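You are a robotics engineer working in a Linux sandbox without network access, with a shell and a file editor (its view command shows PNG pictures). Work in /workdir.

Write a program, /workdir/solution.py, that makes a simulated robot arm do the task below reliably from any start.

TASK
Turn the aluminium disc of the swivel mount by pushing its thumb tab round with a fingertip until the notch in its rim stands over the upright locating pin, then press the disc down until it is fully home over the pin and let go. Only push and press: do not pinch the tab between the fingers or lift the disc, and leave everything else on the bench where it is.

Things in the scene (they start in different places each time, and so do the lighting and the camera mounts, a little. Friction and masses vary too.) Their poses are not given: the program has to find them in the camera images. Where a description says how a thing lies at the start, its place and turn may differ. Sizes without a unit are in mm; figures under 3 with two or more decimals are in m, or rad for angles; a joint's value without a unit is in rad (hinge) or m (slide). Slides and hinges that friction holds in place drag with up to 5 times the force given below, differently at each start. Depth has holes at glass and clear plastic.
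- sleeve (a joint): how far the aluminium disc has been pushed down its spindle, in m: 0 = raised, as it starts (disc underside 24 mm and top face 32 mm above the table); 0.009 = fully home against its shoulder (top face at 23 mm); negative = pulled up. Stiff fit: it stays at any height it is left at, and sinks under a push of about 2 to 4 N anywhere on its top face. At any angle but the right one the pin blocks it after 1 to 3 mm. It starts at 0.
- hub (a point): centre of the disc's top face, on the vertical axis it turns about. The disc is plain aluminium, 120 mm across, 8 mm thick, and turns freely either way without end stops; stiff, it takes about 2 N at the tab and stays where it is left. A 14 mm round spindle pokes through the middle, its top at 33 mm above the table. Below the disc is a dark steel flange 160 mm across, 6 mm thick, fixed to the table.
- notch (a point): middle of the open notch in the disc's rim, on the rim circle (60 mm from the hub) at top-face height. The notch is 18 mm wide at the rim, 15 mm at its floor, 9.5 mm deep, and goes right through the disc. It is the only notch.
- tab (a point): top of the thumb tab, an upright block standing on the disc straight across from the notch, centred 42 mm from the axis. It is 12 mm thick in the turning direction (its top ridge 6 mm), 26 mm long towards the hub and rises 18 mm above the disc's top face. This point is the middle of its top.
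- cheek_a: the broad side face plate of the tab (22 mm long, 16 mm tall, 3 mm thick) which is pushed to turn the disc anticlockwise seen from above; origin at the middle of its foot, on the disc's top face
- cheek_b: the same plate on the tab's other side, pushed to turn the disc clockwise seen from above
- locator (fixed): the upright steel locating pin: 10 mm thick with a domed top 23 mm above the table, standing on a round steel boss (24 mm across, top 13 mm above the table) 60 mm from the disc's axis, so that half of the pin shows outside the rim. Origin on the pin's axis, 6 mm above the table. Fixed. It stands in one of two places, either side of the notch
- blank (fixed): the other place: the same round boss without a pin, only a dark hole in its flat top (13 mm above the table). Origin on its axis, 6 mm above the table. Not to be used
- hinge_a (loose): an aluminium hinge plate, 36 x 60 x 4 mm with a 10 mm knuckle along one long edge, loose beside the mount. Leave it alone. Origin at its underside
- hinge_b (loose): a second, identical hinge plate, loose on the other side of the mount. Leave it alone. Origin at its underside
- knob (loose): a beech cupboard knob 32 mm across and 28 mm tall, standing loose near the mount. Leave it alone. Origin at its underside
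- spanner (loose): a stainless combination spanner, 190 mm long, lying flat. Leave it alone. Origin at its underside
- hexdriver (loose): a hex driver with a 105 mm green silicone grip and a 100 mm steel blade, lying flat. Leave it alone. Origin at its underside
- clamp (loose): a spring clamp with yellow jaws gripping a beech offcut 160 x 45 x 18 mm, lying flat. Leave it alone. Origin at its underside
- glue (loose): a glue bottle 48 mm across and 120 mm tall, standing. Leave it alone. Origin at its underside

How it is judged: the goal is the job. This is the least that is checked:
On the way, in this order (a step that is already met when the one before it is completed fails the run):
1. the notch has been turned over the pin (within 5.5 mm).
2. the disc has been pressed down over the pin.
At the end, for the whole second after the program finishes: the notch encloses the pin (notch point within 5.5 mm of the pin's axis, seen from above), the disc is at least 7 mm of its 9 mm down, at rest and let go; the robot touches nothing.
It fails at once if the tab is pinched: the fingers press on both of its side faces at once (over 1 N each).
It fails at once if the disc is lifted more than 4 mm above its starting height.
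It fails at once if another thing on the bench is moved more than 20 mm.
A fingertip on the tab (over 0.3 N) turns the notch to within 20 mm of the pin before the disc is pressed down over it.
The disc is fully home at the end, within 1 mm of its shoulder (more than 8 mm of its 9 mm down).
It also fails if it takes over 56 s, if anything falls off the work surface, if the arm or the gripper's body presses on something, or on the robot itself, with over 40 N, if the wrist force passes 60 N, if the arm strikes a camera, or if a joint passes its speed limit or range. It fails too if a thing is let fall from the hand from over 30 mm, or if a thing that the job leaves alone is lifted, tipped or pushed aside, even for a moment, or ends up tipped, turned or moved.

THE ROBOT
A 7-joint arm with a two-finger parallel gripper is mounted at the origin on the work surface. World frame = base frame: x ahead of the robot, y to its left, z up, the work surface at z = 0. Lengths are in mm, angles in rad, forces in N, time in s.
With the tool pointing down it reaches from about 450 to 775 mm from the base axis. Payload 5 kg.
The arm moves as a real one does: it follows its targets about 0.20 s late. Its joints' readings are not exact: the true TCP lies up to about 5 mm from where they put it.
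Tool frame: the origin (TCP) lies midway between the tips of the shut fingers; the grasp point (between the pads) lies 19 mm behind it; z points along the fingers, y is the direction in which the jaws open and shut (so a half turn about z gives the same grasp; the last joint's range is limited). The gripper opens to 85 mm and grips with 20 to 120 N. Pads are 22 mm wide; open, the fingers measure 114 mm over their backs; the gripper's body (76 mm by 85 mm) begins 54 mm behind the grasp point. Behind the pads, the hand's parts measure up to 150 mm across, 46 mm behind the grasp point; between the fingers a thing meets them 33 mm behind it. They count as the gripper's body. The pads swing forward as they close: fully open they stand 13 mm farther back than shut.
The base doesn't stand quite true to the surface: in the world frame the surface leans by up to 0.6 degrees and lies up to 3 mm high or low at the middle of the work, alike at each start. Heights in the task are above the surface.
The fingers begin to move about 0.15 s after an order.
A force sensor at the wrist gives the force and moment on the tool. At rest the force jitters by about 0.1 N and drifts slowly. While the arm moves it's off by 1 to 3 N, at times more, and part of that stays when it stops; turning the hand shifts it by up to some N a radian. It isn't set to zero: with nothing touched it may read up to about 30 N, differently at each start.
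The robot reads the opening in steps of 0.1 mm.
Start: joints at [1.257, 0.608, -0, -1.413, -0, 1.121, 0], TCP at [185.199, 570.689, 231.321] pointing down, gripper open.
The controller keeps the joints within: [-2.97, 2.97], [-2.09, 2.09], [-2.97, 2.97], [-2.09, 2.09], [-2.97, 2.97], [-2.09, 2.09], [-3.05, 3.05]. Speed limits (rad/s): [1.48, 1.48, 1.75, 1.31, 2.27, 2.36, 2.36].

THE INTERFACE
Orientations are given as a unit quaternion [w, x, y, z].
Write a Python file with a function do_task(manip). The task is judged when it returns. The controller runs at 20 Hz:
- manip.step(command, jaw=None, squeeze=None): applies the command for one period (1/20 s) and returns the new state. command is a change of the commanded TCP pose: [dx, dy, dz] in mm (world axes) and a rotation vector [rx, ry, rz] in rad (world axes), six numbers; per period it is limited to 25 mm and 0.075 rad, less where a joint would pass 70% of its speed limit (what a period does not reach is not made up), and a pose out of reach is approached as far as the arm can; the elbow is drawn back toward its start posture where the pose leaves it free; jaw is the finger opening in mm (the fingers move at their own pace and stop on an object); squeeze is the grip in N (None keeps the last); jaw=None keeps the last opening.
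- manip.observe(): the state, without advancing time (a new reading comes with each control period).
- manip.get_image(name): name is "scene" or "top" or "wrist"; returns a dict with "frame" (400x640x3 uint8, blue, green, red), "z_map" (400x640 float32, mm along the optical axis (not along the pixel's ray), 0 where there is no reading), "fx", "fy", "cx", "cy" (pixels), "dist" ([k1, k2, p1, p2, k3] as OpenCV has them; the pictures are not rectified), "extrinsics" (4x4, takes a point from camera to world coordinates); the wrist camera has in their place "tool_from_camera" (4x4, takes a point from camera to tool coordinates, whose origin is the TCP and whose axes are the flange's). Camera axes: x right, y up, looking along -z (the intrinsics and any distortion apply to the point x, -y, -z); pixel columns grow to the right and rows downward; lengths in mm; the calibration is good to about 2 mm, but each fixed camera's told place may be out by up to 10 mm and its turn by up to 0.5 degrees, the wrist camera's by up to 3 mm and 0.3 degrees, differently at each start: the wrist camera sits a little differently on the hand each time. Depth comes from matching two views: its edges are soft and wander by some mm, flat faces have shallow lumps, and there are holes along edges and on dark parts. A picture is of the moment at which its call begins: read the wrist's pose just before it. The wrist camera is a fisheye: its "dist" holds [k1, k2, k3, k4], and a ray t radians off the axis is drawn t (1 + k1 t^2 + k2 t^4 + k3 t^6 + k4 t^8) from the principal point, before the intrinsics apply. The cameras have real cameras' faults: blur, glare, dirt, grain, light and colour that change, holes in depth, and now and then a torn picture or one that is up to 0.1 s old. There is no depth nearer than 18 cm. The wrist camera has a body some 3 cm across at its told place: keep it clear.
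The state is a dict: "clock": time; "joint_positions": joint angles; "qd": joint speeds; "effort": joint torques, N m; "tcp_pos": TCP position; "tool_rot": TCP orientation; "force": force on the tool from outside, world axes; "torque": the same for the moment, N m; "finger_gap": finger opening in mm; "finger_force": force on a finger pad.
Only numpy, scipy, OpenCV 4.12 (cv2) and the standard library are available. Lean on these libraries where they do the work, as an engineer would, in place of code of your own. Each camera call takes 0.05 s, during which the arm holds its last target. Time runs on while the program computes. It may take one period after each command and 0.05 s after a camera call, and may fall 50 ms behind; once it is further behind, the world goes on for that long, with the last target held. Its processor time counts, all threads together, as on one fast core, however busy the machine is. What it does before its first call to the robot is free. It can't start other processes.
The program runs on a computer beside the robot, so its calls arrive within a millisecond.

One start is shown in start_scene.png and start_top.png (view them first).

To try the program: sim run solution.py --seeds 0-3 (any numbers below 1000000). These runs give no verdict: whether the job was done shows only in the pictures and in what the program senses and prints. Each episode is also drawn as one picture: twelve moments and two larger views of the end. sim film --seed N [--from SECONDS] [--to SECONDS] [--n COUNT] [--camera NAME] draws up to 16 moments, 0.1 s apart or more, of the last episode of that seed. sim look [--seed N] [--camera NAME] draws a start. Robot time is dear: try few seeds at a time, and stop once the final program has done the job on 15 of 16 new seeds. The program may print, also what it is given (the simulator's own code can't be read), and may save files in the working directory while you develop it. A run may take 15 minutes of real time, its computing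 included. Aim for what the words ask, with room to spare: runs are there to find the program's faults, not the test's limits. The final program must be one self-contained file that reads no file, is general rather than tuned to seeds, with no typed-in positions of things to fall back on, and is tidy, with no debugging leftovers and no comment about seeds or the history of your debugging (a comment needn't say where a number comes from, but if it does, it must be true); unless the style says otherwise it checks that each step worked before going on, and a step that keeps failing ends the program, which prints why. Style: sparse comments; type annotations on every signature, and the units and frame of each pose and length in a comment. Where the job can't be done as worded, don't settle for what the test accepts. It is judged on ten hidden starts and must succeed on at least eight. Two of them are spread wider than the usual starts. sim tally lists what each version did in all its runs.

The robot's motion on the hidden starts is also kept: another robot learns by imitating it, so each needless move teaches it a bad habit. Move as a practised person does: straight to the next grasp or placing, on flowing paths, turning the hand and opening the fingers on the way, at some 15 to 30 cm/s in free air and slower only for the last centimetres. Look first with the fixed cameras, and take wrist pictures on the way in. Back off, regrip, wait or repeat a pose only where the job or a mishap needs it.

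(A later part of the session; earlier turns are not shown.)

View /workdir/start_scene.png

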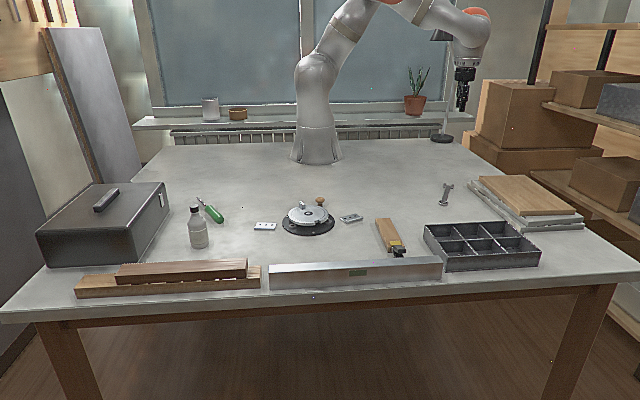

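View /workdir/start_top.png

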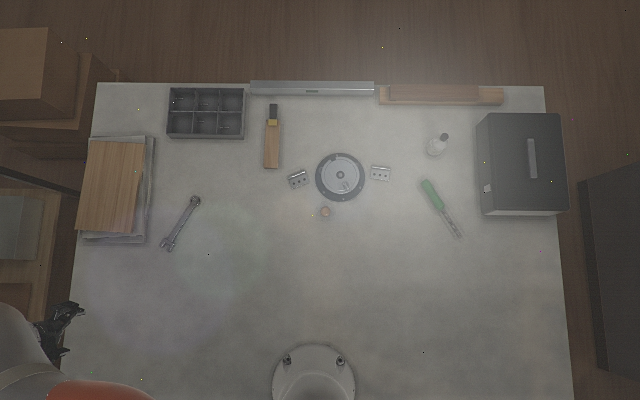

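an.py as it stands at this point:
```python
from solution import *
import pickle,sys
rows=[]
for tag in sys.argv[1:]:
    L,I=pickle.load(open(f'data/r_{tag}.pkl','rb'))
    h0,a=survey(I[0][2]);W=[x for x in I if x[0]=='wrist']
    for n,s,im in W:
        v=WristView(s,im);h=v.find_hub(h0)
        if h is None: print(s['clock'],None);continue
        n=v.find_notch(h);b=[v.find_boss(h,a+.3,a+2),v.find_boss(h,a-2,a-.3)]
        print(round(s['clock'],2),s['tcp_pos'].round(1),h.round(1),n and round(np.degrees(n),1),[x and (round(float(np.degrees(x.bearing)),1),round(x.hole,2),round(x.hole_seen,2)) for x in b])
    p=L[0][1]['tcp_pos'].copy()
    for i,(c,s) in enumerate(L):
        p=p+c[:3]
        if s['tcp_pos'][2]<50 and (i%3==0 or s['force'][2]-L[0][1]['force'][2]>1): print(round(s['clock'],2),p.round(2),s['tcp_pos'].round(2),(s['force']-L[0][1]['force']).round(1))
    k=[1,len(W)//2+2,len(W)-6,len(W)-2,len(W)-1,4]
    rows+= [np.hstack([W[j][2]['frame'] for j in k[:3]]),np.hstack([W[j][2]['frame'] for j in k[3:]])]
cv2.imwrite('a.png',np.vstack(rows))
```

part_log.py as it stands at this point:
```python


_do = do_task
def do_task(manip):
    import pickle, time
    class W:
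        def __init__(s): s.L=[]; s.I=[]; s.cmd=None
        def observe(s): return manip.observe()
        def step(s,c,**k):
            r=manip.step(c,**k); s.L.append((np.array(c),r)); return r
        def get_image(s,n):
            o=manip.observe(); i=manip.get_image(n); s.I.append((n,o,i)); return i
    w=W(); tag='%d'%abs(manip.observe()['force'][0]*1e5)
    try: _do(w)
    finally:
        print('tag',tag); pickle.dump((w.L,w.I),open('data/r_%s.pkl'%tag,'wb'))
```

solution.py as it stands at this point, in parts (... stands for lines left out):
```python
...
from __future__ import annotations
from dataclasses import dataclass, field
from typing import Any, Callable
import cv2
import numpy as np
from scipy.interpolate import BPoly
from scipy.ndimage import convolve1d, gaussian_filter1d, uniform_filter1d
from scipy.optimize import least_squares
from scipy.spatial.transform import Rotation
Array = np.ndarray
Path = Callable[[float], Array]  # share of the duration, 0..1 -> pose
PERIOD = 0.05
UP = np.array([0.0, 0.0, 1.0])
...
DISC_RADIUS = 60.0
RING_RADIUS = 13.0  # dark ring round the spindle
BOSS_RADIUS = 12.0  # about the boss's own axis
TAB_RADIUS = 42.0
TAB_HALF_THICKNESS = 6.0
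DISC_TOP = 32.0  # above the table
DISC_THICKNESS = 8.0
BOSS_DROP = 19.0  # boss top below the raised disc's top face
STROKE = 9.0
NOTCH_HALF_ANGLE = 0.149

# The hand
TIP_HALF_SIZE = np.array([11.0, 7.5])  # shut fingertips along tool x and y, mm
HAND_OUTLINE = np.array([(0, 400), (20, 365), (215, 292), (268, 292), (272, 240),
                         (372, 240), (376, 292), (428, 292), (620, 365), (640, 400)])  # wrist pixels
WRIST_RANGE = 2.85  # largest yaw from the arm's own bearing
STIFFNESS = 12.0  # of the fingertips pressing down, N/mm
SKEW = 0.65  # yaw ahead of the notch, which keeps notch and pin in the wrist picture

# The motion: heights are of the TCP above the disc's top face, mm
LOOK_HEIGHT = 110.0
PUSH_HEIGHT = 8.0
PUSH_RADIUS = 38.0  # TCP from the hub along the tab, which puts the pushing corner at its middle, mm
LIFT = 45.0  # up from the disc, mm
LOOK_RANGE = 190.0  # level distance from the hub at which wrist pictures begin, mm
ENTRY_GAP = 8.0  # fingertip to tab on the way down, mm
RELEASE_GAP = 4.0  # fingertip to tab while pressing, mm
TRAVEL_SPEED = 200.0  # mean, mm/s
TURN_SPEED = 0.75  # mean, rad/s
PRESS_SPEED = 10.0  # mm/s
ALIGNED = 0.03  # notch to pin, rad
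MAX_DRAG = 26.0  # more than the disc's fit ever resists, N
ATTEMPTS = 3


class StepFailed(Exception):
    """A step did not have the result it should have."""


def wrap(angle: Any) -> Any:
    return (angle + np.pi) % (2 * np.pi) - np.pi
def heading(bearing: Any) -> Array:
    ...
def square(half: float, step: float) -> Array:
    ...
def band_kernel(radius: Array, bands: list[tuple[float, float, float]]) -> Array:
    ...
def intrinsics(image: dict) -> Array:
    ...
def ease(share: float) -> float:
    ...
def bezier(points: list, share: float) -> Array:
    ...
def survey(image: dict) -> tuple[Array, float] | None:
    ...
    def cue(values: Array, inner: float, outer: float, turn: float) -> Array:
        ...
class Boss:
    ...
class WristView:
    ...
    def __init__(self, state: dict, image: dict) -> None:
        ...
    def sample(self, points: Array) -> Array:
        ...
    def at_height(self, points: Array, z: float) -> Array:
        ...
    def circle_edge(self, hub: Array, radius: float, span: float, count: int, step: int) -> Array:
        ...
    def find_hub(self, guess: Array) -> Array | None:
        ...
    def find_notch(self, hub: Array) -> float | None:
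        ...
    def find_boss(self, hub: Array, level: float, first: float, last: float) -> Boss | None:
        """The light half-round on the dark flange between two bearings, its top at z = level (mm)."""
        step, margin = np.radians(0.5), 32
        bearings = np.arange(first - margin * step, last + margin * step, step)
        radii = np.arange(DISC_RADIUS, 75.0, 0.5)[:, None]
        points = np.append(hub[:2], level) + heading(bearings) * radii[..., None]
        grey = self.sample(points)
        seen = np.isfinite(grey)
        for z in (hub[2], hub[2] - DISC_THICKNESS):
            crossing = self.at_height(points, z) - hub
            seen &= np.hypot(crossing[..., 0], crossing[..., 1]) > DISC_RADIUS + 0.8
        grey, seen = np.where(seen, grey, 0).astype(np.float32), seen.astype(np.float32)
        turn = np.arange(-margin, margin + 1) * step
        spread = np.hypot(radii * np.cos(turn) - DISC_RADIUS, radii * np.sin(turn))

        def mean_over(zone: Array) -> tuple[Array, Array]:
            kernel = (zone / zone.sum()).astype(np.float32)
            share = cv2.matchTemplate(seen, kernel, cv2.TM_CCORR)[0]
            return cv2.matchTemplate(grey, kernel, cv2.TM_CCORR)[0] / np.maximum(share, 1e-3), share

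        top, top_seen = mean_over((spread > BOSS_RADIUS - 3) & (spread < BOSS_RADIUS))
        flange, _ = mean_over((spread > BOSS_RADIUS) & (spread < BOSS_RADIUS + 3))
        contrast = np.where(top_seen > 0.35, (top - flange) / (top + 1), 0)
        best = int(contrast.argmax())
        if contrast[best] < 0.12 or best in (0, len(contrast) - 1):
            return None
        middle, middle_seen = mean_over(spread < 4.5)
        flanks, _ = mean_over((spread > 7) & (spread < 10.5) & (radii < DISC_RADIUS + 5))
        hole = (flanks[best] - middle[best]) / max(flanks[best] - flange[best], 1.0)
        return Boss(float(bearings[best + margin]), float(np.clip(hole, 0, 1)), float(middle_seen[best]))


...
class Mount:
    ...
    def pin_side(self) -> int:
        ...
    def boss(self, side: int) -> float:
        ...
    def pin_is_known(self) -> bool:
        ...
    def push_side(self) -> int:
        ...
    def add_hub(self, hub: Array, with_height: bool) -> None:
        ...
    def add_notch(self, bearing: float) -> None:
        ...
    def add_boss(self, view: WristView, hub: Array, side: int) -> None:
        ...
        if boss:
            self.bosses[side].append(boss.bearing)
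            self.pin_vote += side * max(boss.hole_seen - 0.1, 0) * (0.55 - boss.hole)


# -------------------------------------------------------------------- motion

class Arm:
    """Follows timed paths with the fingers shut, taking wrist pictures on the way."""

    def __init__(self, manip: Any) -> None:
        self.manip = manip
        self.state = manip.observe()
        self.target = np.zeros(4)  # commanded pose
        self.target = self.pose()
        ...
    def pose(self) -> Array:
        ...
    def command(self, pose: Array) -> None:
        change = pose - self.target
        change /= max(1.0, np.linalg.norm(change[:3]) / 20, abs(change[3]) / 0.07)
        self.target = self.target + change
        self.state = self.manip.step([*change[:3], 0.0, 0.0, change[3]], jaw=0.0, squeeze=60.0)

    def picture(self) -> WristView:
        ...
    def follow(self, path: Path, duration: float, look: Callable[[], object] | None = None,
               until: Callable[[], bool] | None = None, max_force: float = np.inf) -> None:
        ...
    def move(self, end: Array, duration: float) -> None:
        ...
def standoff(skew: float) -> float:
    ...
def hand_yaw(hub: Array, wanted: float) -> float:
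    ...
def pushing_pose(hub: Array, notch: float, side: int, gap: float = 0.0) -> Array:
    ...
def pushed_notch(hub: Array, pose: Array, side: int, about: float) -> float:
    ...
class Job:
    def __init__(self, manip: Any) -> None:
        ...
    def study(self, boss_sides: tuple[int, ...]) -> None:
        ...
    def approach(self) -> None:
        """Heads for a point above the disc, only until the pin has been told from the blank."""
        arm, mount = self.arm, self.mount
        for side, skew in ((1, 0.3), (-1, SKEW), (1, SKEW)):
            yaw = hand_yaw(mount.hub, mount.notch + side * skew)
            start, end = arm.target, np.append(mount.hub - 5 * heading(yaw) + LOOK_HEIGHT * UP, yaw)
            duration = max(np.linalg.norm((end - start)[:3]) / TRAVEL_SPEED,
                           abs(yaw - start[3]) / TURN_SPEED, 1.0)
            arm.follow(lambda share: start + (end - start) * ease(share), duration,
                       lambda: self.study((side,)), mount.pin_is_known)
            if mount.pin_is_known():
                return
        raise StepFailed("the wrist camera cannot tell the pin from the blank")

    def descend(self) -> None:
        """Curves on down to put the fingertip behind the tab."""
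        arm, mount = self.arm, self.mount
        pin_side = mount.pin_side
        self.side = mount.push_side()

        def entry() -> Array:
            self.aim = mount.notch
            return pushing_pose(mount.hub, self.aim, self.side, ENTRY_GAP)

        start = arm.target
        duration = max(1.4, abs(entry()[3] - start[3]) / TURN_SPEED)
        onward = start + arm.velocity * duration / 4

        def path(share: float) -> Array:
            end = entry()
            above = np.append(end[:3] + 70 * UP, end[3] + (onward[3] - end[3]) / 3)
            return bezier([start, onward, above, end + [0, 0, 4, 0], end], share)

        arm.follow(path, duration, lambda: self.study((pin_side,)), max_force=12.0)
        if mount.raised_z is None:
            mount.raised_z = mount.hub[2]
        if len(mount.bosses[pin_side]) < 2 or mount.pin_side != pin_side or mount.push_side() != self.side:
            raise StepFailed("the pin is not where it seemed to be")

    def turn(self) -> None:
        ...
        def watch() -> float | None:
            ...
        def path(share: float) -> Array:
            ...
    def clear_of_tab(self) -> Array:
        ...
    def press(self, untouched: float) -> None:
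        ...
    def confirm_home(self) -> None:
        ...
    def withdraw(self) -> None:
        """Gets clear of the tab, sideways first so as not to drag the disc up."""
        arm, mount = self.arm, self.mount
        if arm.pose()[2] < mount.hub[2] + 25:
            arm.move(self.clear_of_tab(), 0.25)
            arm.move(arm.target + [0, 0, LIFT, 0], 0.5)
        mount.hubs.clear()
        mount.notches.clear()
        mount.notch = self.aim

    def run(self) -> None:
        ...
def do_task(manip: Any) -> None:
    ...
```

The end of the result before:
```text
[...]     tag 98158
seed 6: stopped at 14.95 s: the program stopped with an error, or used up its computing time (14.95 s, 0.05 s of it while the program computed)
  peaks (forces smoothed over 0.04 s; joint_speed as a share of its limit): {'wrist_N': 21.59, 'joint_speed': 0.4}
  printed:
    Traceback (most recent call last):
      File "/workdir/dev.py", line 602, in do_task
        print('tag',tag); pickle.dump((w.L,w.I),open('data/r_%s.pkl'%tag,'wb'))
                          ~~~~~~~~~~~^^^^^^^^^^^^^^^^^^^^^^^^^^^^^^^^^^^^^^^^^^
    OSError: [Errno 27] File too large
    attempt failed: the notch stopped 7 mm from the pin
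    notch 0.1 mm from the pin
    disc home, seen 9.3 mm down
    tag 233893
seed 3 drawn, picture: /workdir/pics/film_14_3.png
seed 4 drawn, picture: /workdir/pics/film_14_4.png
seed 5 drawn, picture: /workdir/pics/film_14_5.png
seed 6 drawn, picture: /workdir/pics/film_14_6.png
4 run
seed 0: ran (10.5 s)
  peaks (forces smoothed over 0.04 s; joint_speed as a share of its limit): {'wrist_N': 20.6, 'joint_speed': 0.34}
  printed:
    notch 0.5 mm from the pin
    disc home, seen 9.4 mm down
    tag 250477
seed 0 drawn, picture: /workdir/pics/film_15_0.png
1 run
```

```bash
cd /workdir; rm data/r_564153.pkl data/r_233893.pkl; sed -i "s/s.I.append((n,o,i))/s.I.append((n,o,i if n=='top' else dict(i,z_map=None,frame=cv2.cvtColor(i['frame'],cv2.COLOR_BGR2GRAY))))/" part_log.py;  cat solution.py part_log.py > dev.py; sim run dev.py --seeds 4; sim run dev.py --seeds 6
cat > an.py <<'E'
from solution import *
import pickle,sys
def load(tag):
    L,I=pickle.load(open(f'data/r_{tag}.pkl','rb'))
    for n,s,im in I:
        if im['frame'].ndim==2: im['frame']=cv2.cvtColor(im['frame'],cv2.COLOR_GRAY2BGR)
    return L,I
if __name__=='__main__':
  rows=[]
  for tag in sys.argv[1:]:
    L,I=load(tag)
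    h0,a=survey(I[0][2]);W=[x for x in I if x[0]=='wrist'][:30];print(h0,np.degrees(a))
    for n,s,im in W:
        v=WristView(s,im);h=v.find_hub(h0)
        if h is None: print(s['clock'],None);continue
        n=v.find_notch(h);b=[v.find_boss(h,h[2]-19,a+.3,a+2),v.find_boss(h,h[2]-19,a-2,a-.3)]
        print(round(s['clock'],2),s['tcp_pos'].round(1),h.round(1),n and round(np.degrees(n),1),[x and (round(float(np.degrees(x.bearing)),1),round(x.hole,2),round(x.hole_seen,2)) for x in b],(s['force']-L[0][1]['force']).round(1))
    k=[1,5,9,13,17,20]
    rows+= [np.hstack([W[j][2]['frame'] for j in k[:3]]),np.hstack([W[j][2]['frame'] for j in k[3:]])]
  cv2.imwrite('a.png',np.vstack(rows))
E
python3 an.py 564153 233893
```

View /workdir/a.png

```text
seed 4: ran (20.4 s)
  peaks (forces smoothed over 0.04 s; joint_speed as a share of its limit): {'wrist_N': 1.54, 'joint_speed': 0.43}
  printed:
    attempt failed: the notch stopped 73 mm from the pin
    attempt failed: the notch stopped 73 mm from the pin
    attempt failed: the notch stopped 73 mm from the pin
    giving up: no success in 3 attempts
    tag 564153
seed 4 drawn, picture: /workdir/pics/film_16_4.png
1 run
seed 6: ran (16.15 s)
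  peaks (forces smoothed over 0.04 s; joint_speed as a share of its limit): {'wrist_N': 22.27, 'joint_speed': 0.39}
  printed:
    attempt failed: the notch stopped 8 mm from the pin
    notch 0.6 mm from the pin
    disc home, seen 9.2 mm down
    tag 233893
seed 6 drawn, picture: /workdir/pics/film_17_6.png
1 run
[ 453.11962976 -194.2934446    21.47703909] 2.0
3.2 None
3.4 None
3.6 [ 447.9 -111.8  149.6] [ 464.  -195.1   30.9] -0.8 [(69.7, 0.0, 1.0), None] [0.7 2.1 0.4]
3.8 [ 458.  -141.8  145.7] [ 464.3 -195.9   30.5] -0.3 [(69.7, 0.0, 1.0), (-56.6, 0.0, 0.0)] [0.2 0.4 0.2]
4.0 [ 465.2 -163.4  142.7] [ 464.4 -196.4   30.1] 0.5 [(69.7, 0.0, 0.92), (-56.1, 0.0, 0.0)] [ 0.1 -0.6 -0.4]
4.2 [ 467.7 -173.7  139.2] [ 464.4 -196.6   29.9] 0.7 [(69.7, 0.0, 0.85), (-56.1, 1.0, 0.0)] [ 0.7 -0.3  0.3]
4.4 [ 466.  -175.6  131. ] [ 464.3 -196.7   29.9] 1.0 [(69.7, 0.0, 0.85), (-56.1, 0.0, -0.0)] [ 0.3 -0.1  0.8]
4.6 [ 461.6 -171.8  117.5] [ 464.3 -196.7   30.2] 1.0 [(69.7, 0.0, 0.87), (-56.6, 0.0, 0.0)] [0.4 0.2 0.2]
4.8 [ 456.5 -165.9   99.7] [ 464.4 -196.7   30.4] 1.0 [(69.7, 0.0, 1.0), (-56.6, 0.0, 0.0)] [ 0.7 -0.3  1.5]
5.0 [ 452.3 -160.8   79.9] [ 464.3 -196.2   31.3] 0.7 [(69.7, 0.0, 1.0), None] [0.2 0.8 0.5]
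5.2 [ 449.9 -157.7   61.8] [ 464.4 -196.2   31.4] 0.5 [(69.7, 0.0, 1.0), None] [ 0.3  0.2 -0.5]
5.45 [ 449.1 -156.8   49.3] [ 464.4 -196.1   31.1] 0.2 [(69.2, 0.0, 1.0), None] [-0.1  0.4 -0.7]
5.65 [ 449.8 -158.8   47.6] [ 464.4 -196.3   30.7] 0.2 [(69.2, 0.0, 1.0), None] [ 0.4  0.7 -0.3]
5.85 [ 448.8 -162.7   47.4] [ 464.3 -196.2   30.8] 0.2 [(69.2, 0.0, 1.0), None] [-0.2  0.3 -0.1]
6.05 [ 447.2 -167.7   47.4] [ 464.5 -196.7   29.9] 0.5 [(69.7, 0.0, 1.0), None] [ 0.8  0.7 -0.4]
6.25 [ 445.7 -173.7   47.4] [ 464.6 -196.8   29.8] 0.2 [(70.2, 0.0, 1.0), None] [-0.1  0.6  0.2]
6.45 [ 445.1 -180.1   47.3] [ 464.5 -196.9   29.7] 0.5 [(70.2, 0.0, 1.0), None] [ 0.1  0.3 -0.6]
6.65 [ 445.4 -186.9   47.3] [ 464.4 -197.    29.6] 0.5 [(69.7, 0.0, 1.0), None] [0.2 0.1 0.1]
6.85 [ 446.6 -193.3   47.4] [ 464.4 -196.9   29.6] 0.5 [(70.2, 0.0, 0.87), None] [ 0.1  0.5 -0.2]
7.05 [ 448.4 -198.8   47.4] [ 464.4 -197.    29.7] 0.7 [(70.2, 0.0, 0.74), None] [0.3 0.3 0.3]
7.25 [ 450.5 -203.3   47.4] [ 464.4 -196.9   29.4] 0.7 [(69.7, 0.0, 0.57), None] [ 0.2  0.2 -0.2]
7.45 [ 452.4 -206.4   47.4] [ 464.4 -196.9   29.4] 0.7 [(70.2, 0.0, 0.44), None] [ 0.1  0.1 -0.2]
7.65 [ 453.6 -208.1   47.4] [ 464.4 -196.8   29.4] 0.7 [(69.7, 0.0, 0.35), None] [ 0.3  0.5 -0. ]
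7.8 [ 454.  -208.6   47.4] [ 464.4 -196.8   29.3] 0.7 [(69.7, 0.0, 0.33), None] [ 0.7  0.1 -0.4]
8.75 [ 450.8 -207.1   88.4] [ 464.5 -196.7   29.6] 0.7 [(69.7, 0.0, 0.4), None] [ 0.  -0.1 -0.1]
8.95 [ 453.  -205.8   95.8] [ 464.5 -196.6   29.7] 0.7 [(69.7, 0.0, 0.47), None] [ 0.4  0.2 -0.6]
9.15 [ 459.7 -202.   106.9] [ 464.6 -196.5   29.8] 0.7 [(69.7, 0.0, 0.65), None] [ 0.6 -0.3  0.9]
9.35 [ 464.3 -196.1  115.6] [ 464.5 -196.4   30. ] 0.7 [(69.7, 0.0, 0.81), None] [ 0.5 -0.3  0.9]
9.55 [ 464.5 -186.5  117.5] [ 464.5 -196.2   30.2] 0.5 [(69.7, 0.0, 1.0), None] [ 1.2 -0.2  1.6]
9.75 [ 461.1 -175.9  110.7] [ 464.6 -196.1   30.5] 0.5 [(69.7, 0.0, 1.0), None] [ 0.6 -0.1  1.8]
[ 461.09797502 -100.64808975   32.91225246] 20.0
2.75 [400.1  59.7 166.1] [464.9 -99.7  33.5] 20.0 [(62.2, 0.0, 1.0), None] [-0.2 -0.7 -0.7]
2.95 [416.3  18.7 160.7] [ 465.5 -100.2   33.5] 20.2 [(62.2, 0.0, 1.0), None] [-1.3  0.7 -0.9]
3.15 [431.1 -18.9 155.7] [ 466.2 -100.3   33.1] 20.2 [(62.2, 0.0, 1.0), None] [0.1 1.4 0.7]
3.35 [439.4 -45.1 149.6] [ 466.9 -100.    33.4] 20.5 [(62.2, 0.0, 1.0), None] [0.5 0.9 1.3]
3.55 [441.8 -64.8 137.9] [ 467.2 -100.2   33.5] 20.7 [(62.2, 0.0, 1.0), None] [ 0.3 -1.   0.2]
3.75 [439.5 -76.5 120.8] [ 467.4 -100.5   33.4] 21.0 [(62.2, 0.0, 0.87), None] [-0.1 -0.8  0.7]
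3.95 [435.6 -82.3  99.9] [ 467.5 -100.6   33.5] 21.2 [(62.7, 0.0, 0.87), None] [1.  0.2 0.2]
4.15 [431.9 -84.7  78. ] [ 467.7 -100.6   33.5] 21.0 [(62.7, 0.0, 0.83), None] [0.5 0.1 0. ]
4.35 [429.7 -85.6  58.8] [ 467.9 -100.7   33.7] 21.0 [(62.7, 0.0, 0.81), (1.4, 0.0, -0.0)] [0.1 0.8 0.3]
4.6 [429.3 -86.2  45.8] [ 467.9 -100.7   34. ] 20.7 [(62.2, 0.0, 0.8), (0.9, 0.0, 0.0)] [-0.6 -0.4  0. ]
4.8 [430.9 -88.1  44. ] [ 467.9 -100.7   33.8] 21.0 [(62.2, 0.0, 0.75), (-0.1, 0.0, -0.0)] [0.1 0.3 0.2]
5.0 [431.5 -92.2  43.7] [ 468.1 -100.8   33.7] 21.0 [(62.7, 0.0, 0.73), (0.9, 0.0, 0.0)] [0.1 0.4 0.2]
5.2 [431.6 -97.2  43.7] [ 468.3 -100.7   33.7] 25.2 [(62.7, 0.0, 0.6), (0.4, 0.0, 0.0)] [-1.5  2.7  0.1]
5.4 [ 432.2 -103.2   43.6] [ 468.5 -100.7   33.5] 35.2 [(62.7, 0.0, 0.42), None] [-1.7  2.3  0.7]
5.6 [ 434.  -110.1   43.6] [ 468.6 -100.5   33.6] 47.0 [(62.7, 0.0, 0.19), None] [-2.1  2.3  1.5]
5.8 [ 436.5 -115.8   43.7] [ 468.7 -100.2   33.7] 57.2 [(62.7, 0.0, 0.04), None] [-1.9  3.2  0.9]
6.0 [ 438.7 -119.6   43.7] [ 468.8 -100.1   33.5] 64.5 [(62.7, 1.0, 0.0), None] [-1.5  3.3  0. ]
6.2 [ 440.1 -121.4   43.7] [ 468.8 -100.    33.5] 68.2 [(62.2, 1.0, 0.0), None] [-1.6  2.9  0.5]
6.3 [ 440.4 -121.6   43.7] [ 468.8 -100.    33.5] 68.7 [(62.2, 1.0, 0.0), None] [-1.6  2.7  0.4]
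7.25 [ 437.5 -119.8   84.7] [468.8 -99.9  33.5] 68.7 [(62.2, 1.0, 0.0), None] [-0.5  0.1  0.1]
7.45 [ 439.8 -118.6   92.2] [468.8 -99.9  33.5] 68.5 [(62.2, 0.0, 0.05), None] [-0.9  0.  -0.4]
7.65 [ 446.8 -115.4  103.2] [468.8 -99.8  33.5] 68.5 [(62.2, 0.0, 0.19), (-0.6, 0.0, 0.0)] [-0.3  0.4 -0.4]
7.85 [ 454.7 -114.3  112. ] [468.7 -99.9  33.5] 68.2 [(62.2, 0.0, 0.36), (0.4, 0.0, 0.0)] [-0.7  0.5  0.9]
8.05 [ 463.8 -117.7  114.6] [ 468.6 -100.    33.6] 68.2 [(61.7, 0.0, 0.47), None] [-0.2  0.1  0.1]
8.25 [ 471.9 -124.   108.8] [ 468.6 -100.2   33.5] 68.5 [(61.7, 0.0, 0.47), (-63.6, 0.0, 0.0)] [ 0.5  0.6 -0.7]
8.45 [ 478.4 -131.    95.7] [ 468.4 -100.3   33.6] 68.5 [(61.7, 0.0, 0.4), (-63.6, 0.0, 0.0)] [-0.4  0.6  0.7]
8.65 [ 482.7 -136.8   78.4] [ 468.4 -100.2   33.3] 68.8 [(61.7, 0.0, 0.28), (-64.1, 1.0, 0.0)] [ 0.4 -0.2  1.4]
8.85 [ 484.8 -140.3   61. ] [ 468.3 -100.5   34. ] 69.0 [(61.7, 0.0, 0.16), (-64.1, 0.99, 0.03)] [-0.2 -0.4  0.7]
9.15 [ 485.4 -141.5   45.6] [ 468.4 -100.7   34.3] 69.3 [(62.2, 0.0, 0.07), (-64.1, 1.0, 0.03)] [-0.2 -0.1  0.1]
9.35 [ 484.4 -140.    44. ] [ 468.3 -100.6   34.1] 69.3 [(62.2, 0.0, 0.09), (-64.1, 1.0, 0.0)] [ 0.6 -0.2 -0.3]
```

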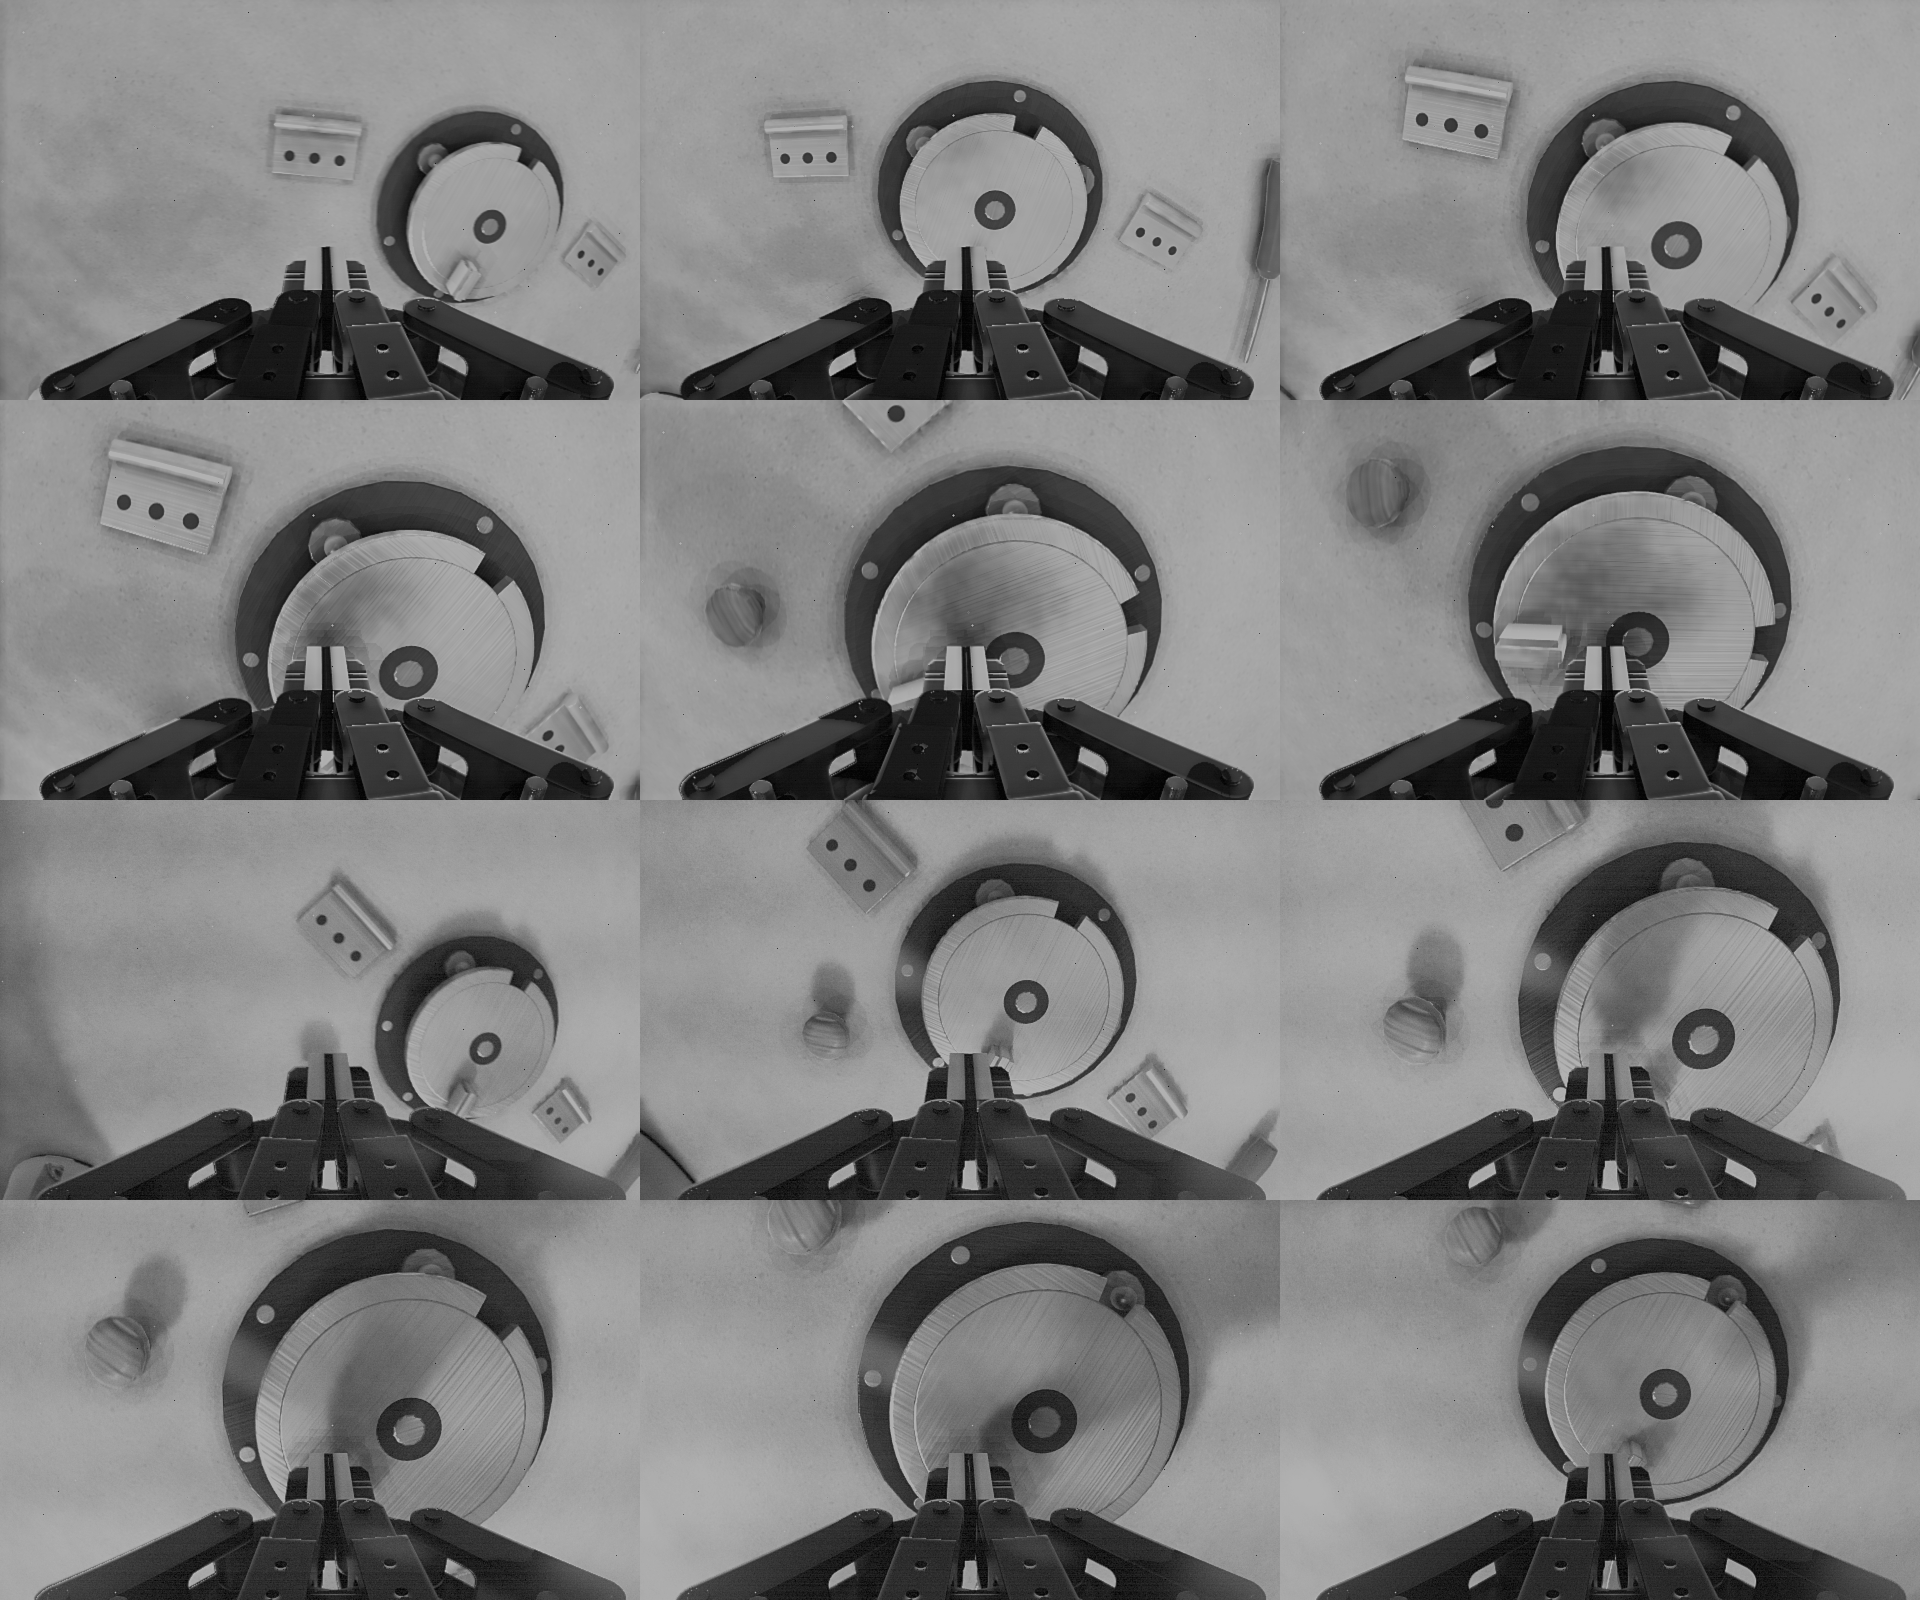

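```bash
cd /workdir; python3 - <<'E'
s=open('solution.py').read()
def rep(a,b):
    global s
    assert s.count(a)==1,a
    s=s.replace(a,b)
rep('''        top, top_seen = mean_over((spread > BOSS_RADIUS - 3) & (spread < BOSS_RADIUS))
        flange, _ = mean_over((spread > BOSS_RADIUS) & (spread < BOSS_RADIUS + 3))
        contrast = np.where(top_seen > 0.35, (top - flange) / (top + 1), 0)
        best = int(contrast.argmax())
        if contrast[best] < 0.12 or best in (0, len(contrast) - 1):
            return None
''','''        outline = (spread > BOSS_RADIUS - 3) & (spread < BOSS_RADIUS)
        top, top_seen = mean_over(outline)
        flange, _ = mean_over((spread > BOSS_RADIUS) & (spread < BOSS_RADIUS + 3))
        contrast = np.where(top_seen > 0.35, (top - flange) / (top + 1), 0)
        best = int(contrast.argmax())
        if contrast[best] < 0.12 or best in (0, len(contrast) - 1):
            return None
        # A screw head is too narrow to light up both shoulders of the outline.
        shoulder = min(mean_over(outline & (side * radii * turn > 5))[0][best] for side in (1, -1))
        DBG.append((contrast[best],(shoulder - flange[best])/(shoulder+1)))
        if shoulder - flange[best] < 0.08 * shoulder:
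            return None
''')
rep('''(20, 365), (215, 292), (268, 292), (272, 240),
                         (372, 240), (376, 292), (428, 292), (620, 365), (640, 400)''','''(20, 362), (215, 286), (272, 286), (276, 238),
                         (368, 238), (372, 286), (428, 286), (620, 362), (640, 400)''')
rep('''WRIST_RANGE = 2.85''','''UPRIGHT_REACH = 428.0  # nearer the base axis than this, the elbow needs the tool to lean, mm
HAND_LENGTH = 300.0  # wrist centre to TCP, mm
WRIST_RANGE = 2.85''')
rep('''class Arm:
''','''def orientation(pose: Array) -> Rotation:
    """Tool rotation (world frame): down, but with the wrist leaning outwards close to the base."""
    lean = max(UPRIGHT_REACH - np.hypot(pose[0], pose[1]), 0) / HAND_LENGTH
    axis = heading(np.arctan2(pose[1], pose[0]) + np.pi / 2)
    return Rotation.from_rotvec(lean * axis) * Rotation.from_euler("xz", [np.pi, pose[3]])


def swing(start: Array, end: Array, progress: float) -> Array:
    """A pose between two, on a curve round the base that stays within reach."""
    pose = start + (end - start) * progress
    reach = np.interp(progress, [0, 1], [np.hypot(*start[:2]), np.hypot(*end[:2])])
    pose[:2] *= reach / np.hypot(*pose[:2])
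    return pose


class Arm:
''')
rep('''        self.target = self.target + change
        self.state = self.manip.step([*change[:3], 0.0, 0.0, change[3]], jaw=0.0, squeeze=60.0)
''','''        turn = orientation(self.target + change) * orientation(self.target).inv()
        self.target = self.target + change
        self.state = self.manip.step([*change[:3], *turn.as_rotvec()], jaw=0.0, squeeze=60.0)
''')
rep('''            duration = max(np.linalg.norm((end - start)[:3]) / TRAVEL_SPEED,
                           abs(yaw - start[3]) / TURN_SPEED, 1.0)
            arm.follow(lambda share: start + (end - start) * ease(share), duration,''','''            length = 2 * np.linalg.norm((swing(start, end, 0.5) - start)[:3])
            duration = max(length / TRAVEL_SPEED, abs(yaw - start[3]) / TURN_SPEED, 1.0)
            arm.follow(lambda share: swing(start, end, ease(share)), duration,''')
rep('''        if mount.raised_z is None:
            mount.raised_z = mount.hub[2]
''','''        if np.linalg.norm((arm.pose() - arm.target)[:2]) > 4:
            raise StepFailed("the arm did not reach the tab")
        if mount.raised_z is None:
            mount.raised_z = mount.hub[2]
''')
rep('''            arm.move(arm.target + [0, 0, LIFT, 0], 0.5)
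''','''            arm.move(arm.target + [0, 0, LIFT, 0], 0.5)
        arm.move(arm.target, 0.5)
        arm.target = arm.pose()  # forgets any steps that the controller cut short
''')
rep("ATTEMPTS = 3\n","ATTEMPTS = 3\nDBG=[]\n")
open('solution.py','w').write(s)
E
cat > t3.py <<'E'
from an import *
import glob,solution
for f in glob.glob('data/r_*'):
    tag=f[7:-4];L,I=load(tag);h0,a=survey(I[0][2]);R=[];miss=[]
    for n,s,im in I[1:]:
        v=WristView(s,im);h=v.find_hub(h0)
        if h is None: miss.append((round(s['clock'],1),round(np.linalg.norm((s['tcp_pos']-h0)[:2]))));continue
        for sd in(1,-1):
            DBG.clear();b=v.find_boss(h,h[2]-19,*sorted([a+.3*sd,a+2*sd]))
            if DBG: R.append((sd,np.degrees(b.bearing) if b else np.nan,*DBG[0],b.hole if b else np.nan,b.hole_seen if b else np.nan))
    R=np.array(R);print(tag,len(I),'miss',miss)
    for sd in(1,-1):
        r=R[R[:,0]==sd];g=abs(r[:,1]-np.nanmedian(r[:,1]))<3 if len(r) and np.isfinite(r[:,1]).any() else np.zeros(len(r),bool)
        w=g&(r[:,5]>.15)
        print('  ',sd,g.sum(),g.any() and (np.median(r[g,1]).round(1),r[g,2].min().round(2),r[g,3].min().round(2)),'hole',w.any() and (r[w,4].min().round(2),r[w,4].max().round(2)),'other',r[~g][:,1:4].round(2).tolist())
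E
python3 t3.py | sed 's/np.float64//g'
```

```text
250477 25 miss [(2.0, 157)]
   1 23 ((99.2), (0.19), (0.14)) hole ((0.0), (0.0)) other []
   -1 6 ((-26.6), (0.19), (0.09)) hole False other []
222480 27 miss [(3.3, 183), (3.5, 139), (3.7, 98)]
   1 7 ((74.7), (0.41), (0.35)) hole ((0.99), (1.0)) other []
   -1 21 ((-51.1), (0.42), (0.33)) hole ((0.0), (0.24)) other [[nan, 0.22, 0.06]]
98158 23 miss [(2.6, 164)]
   1 21 ((21.2), (0.25), (0.09)) hole ((0.0), (0.0)) other []
   -1 4 ((-104.6), (0.44), (0.35)) hole False other [[nan, 0.21, -0.23], [nan, 0.32, -0.32], [nan, 0.15, -0.27], [nan, 0.24, -0.22], [nan, 0.3, -0.27], [nan, 0.29, -0.24], [nan, 0.29, -0.25]]
18894 26 miss []
   1 9 ((12.7), (0.29), (0.23)) hole ((0.96), (1.0)) other [[nan, 0.15, 0.05]]
   -1 22 ((-113.1), (0.21), (0.14)) hole ((0.0), (0.0)) other []
63774 28 miss []
   1 10 ((64.2), (0.31), (0.24)) hole ((0.97), (1.0)) other []
   -1 22 ((-61.6), (0.28), (0.23)) hole ((0.0), (0.0)) other []
233893 39 miss []
   1 38 ((62.2), (0.27), (0.23)) hole ((0.0), (0.0)) other []
   -1 14 ((-63.6), (0.49), (0.39)) hole ((1.0), (1.0)) other [[nan, 0.16, -0.21], [nan, 0.18, -0.17], [nan, 0.15, -0.29], [nan, 0.17, -0.26], [nan, 0.22, -0.25], [nan, 0.26, -0.23], [nan, 0.13, -0.22]]
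564153 69 miss [(3.2, 160), (3.4, 119)]
   1 66 ((69.7), (0.41), (0.41)) hole ((0.0), (0.0)) other []
   -1 6 ((-56.3), (0.42), (0.34)) hole False other []
```

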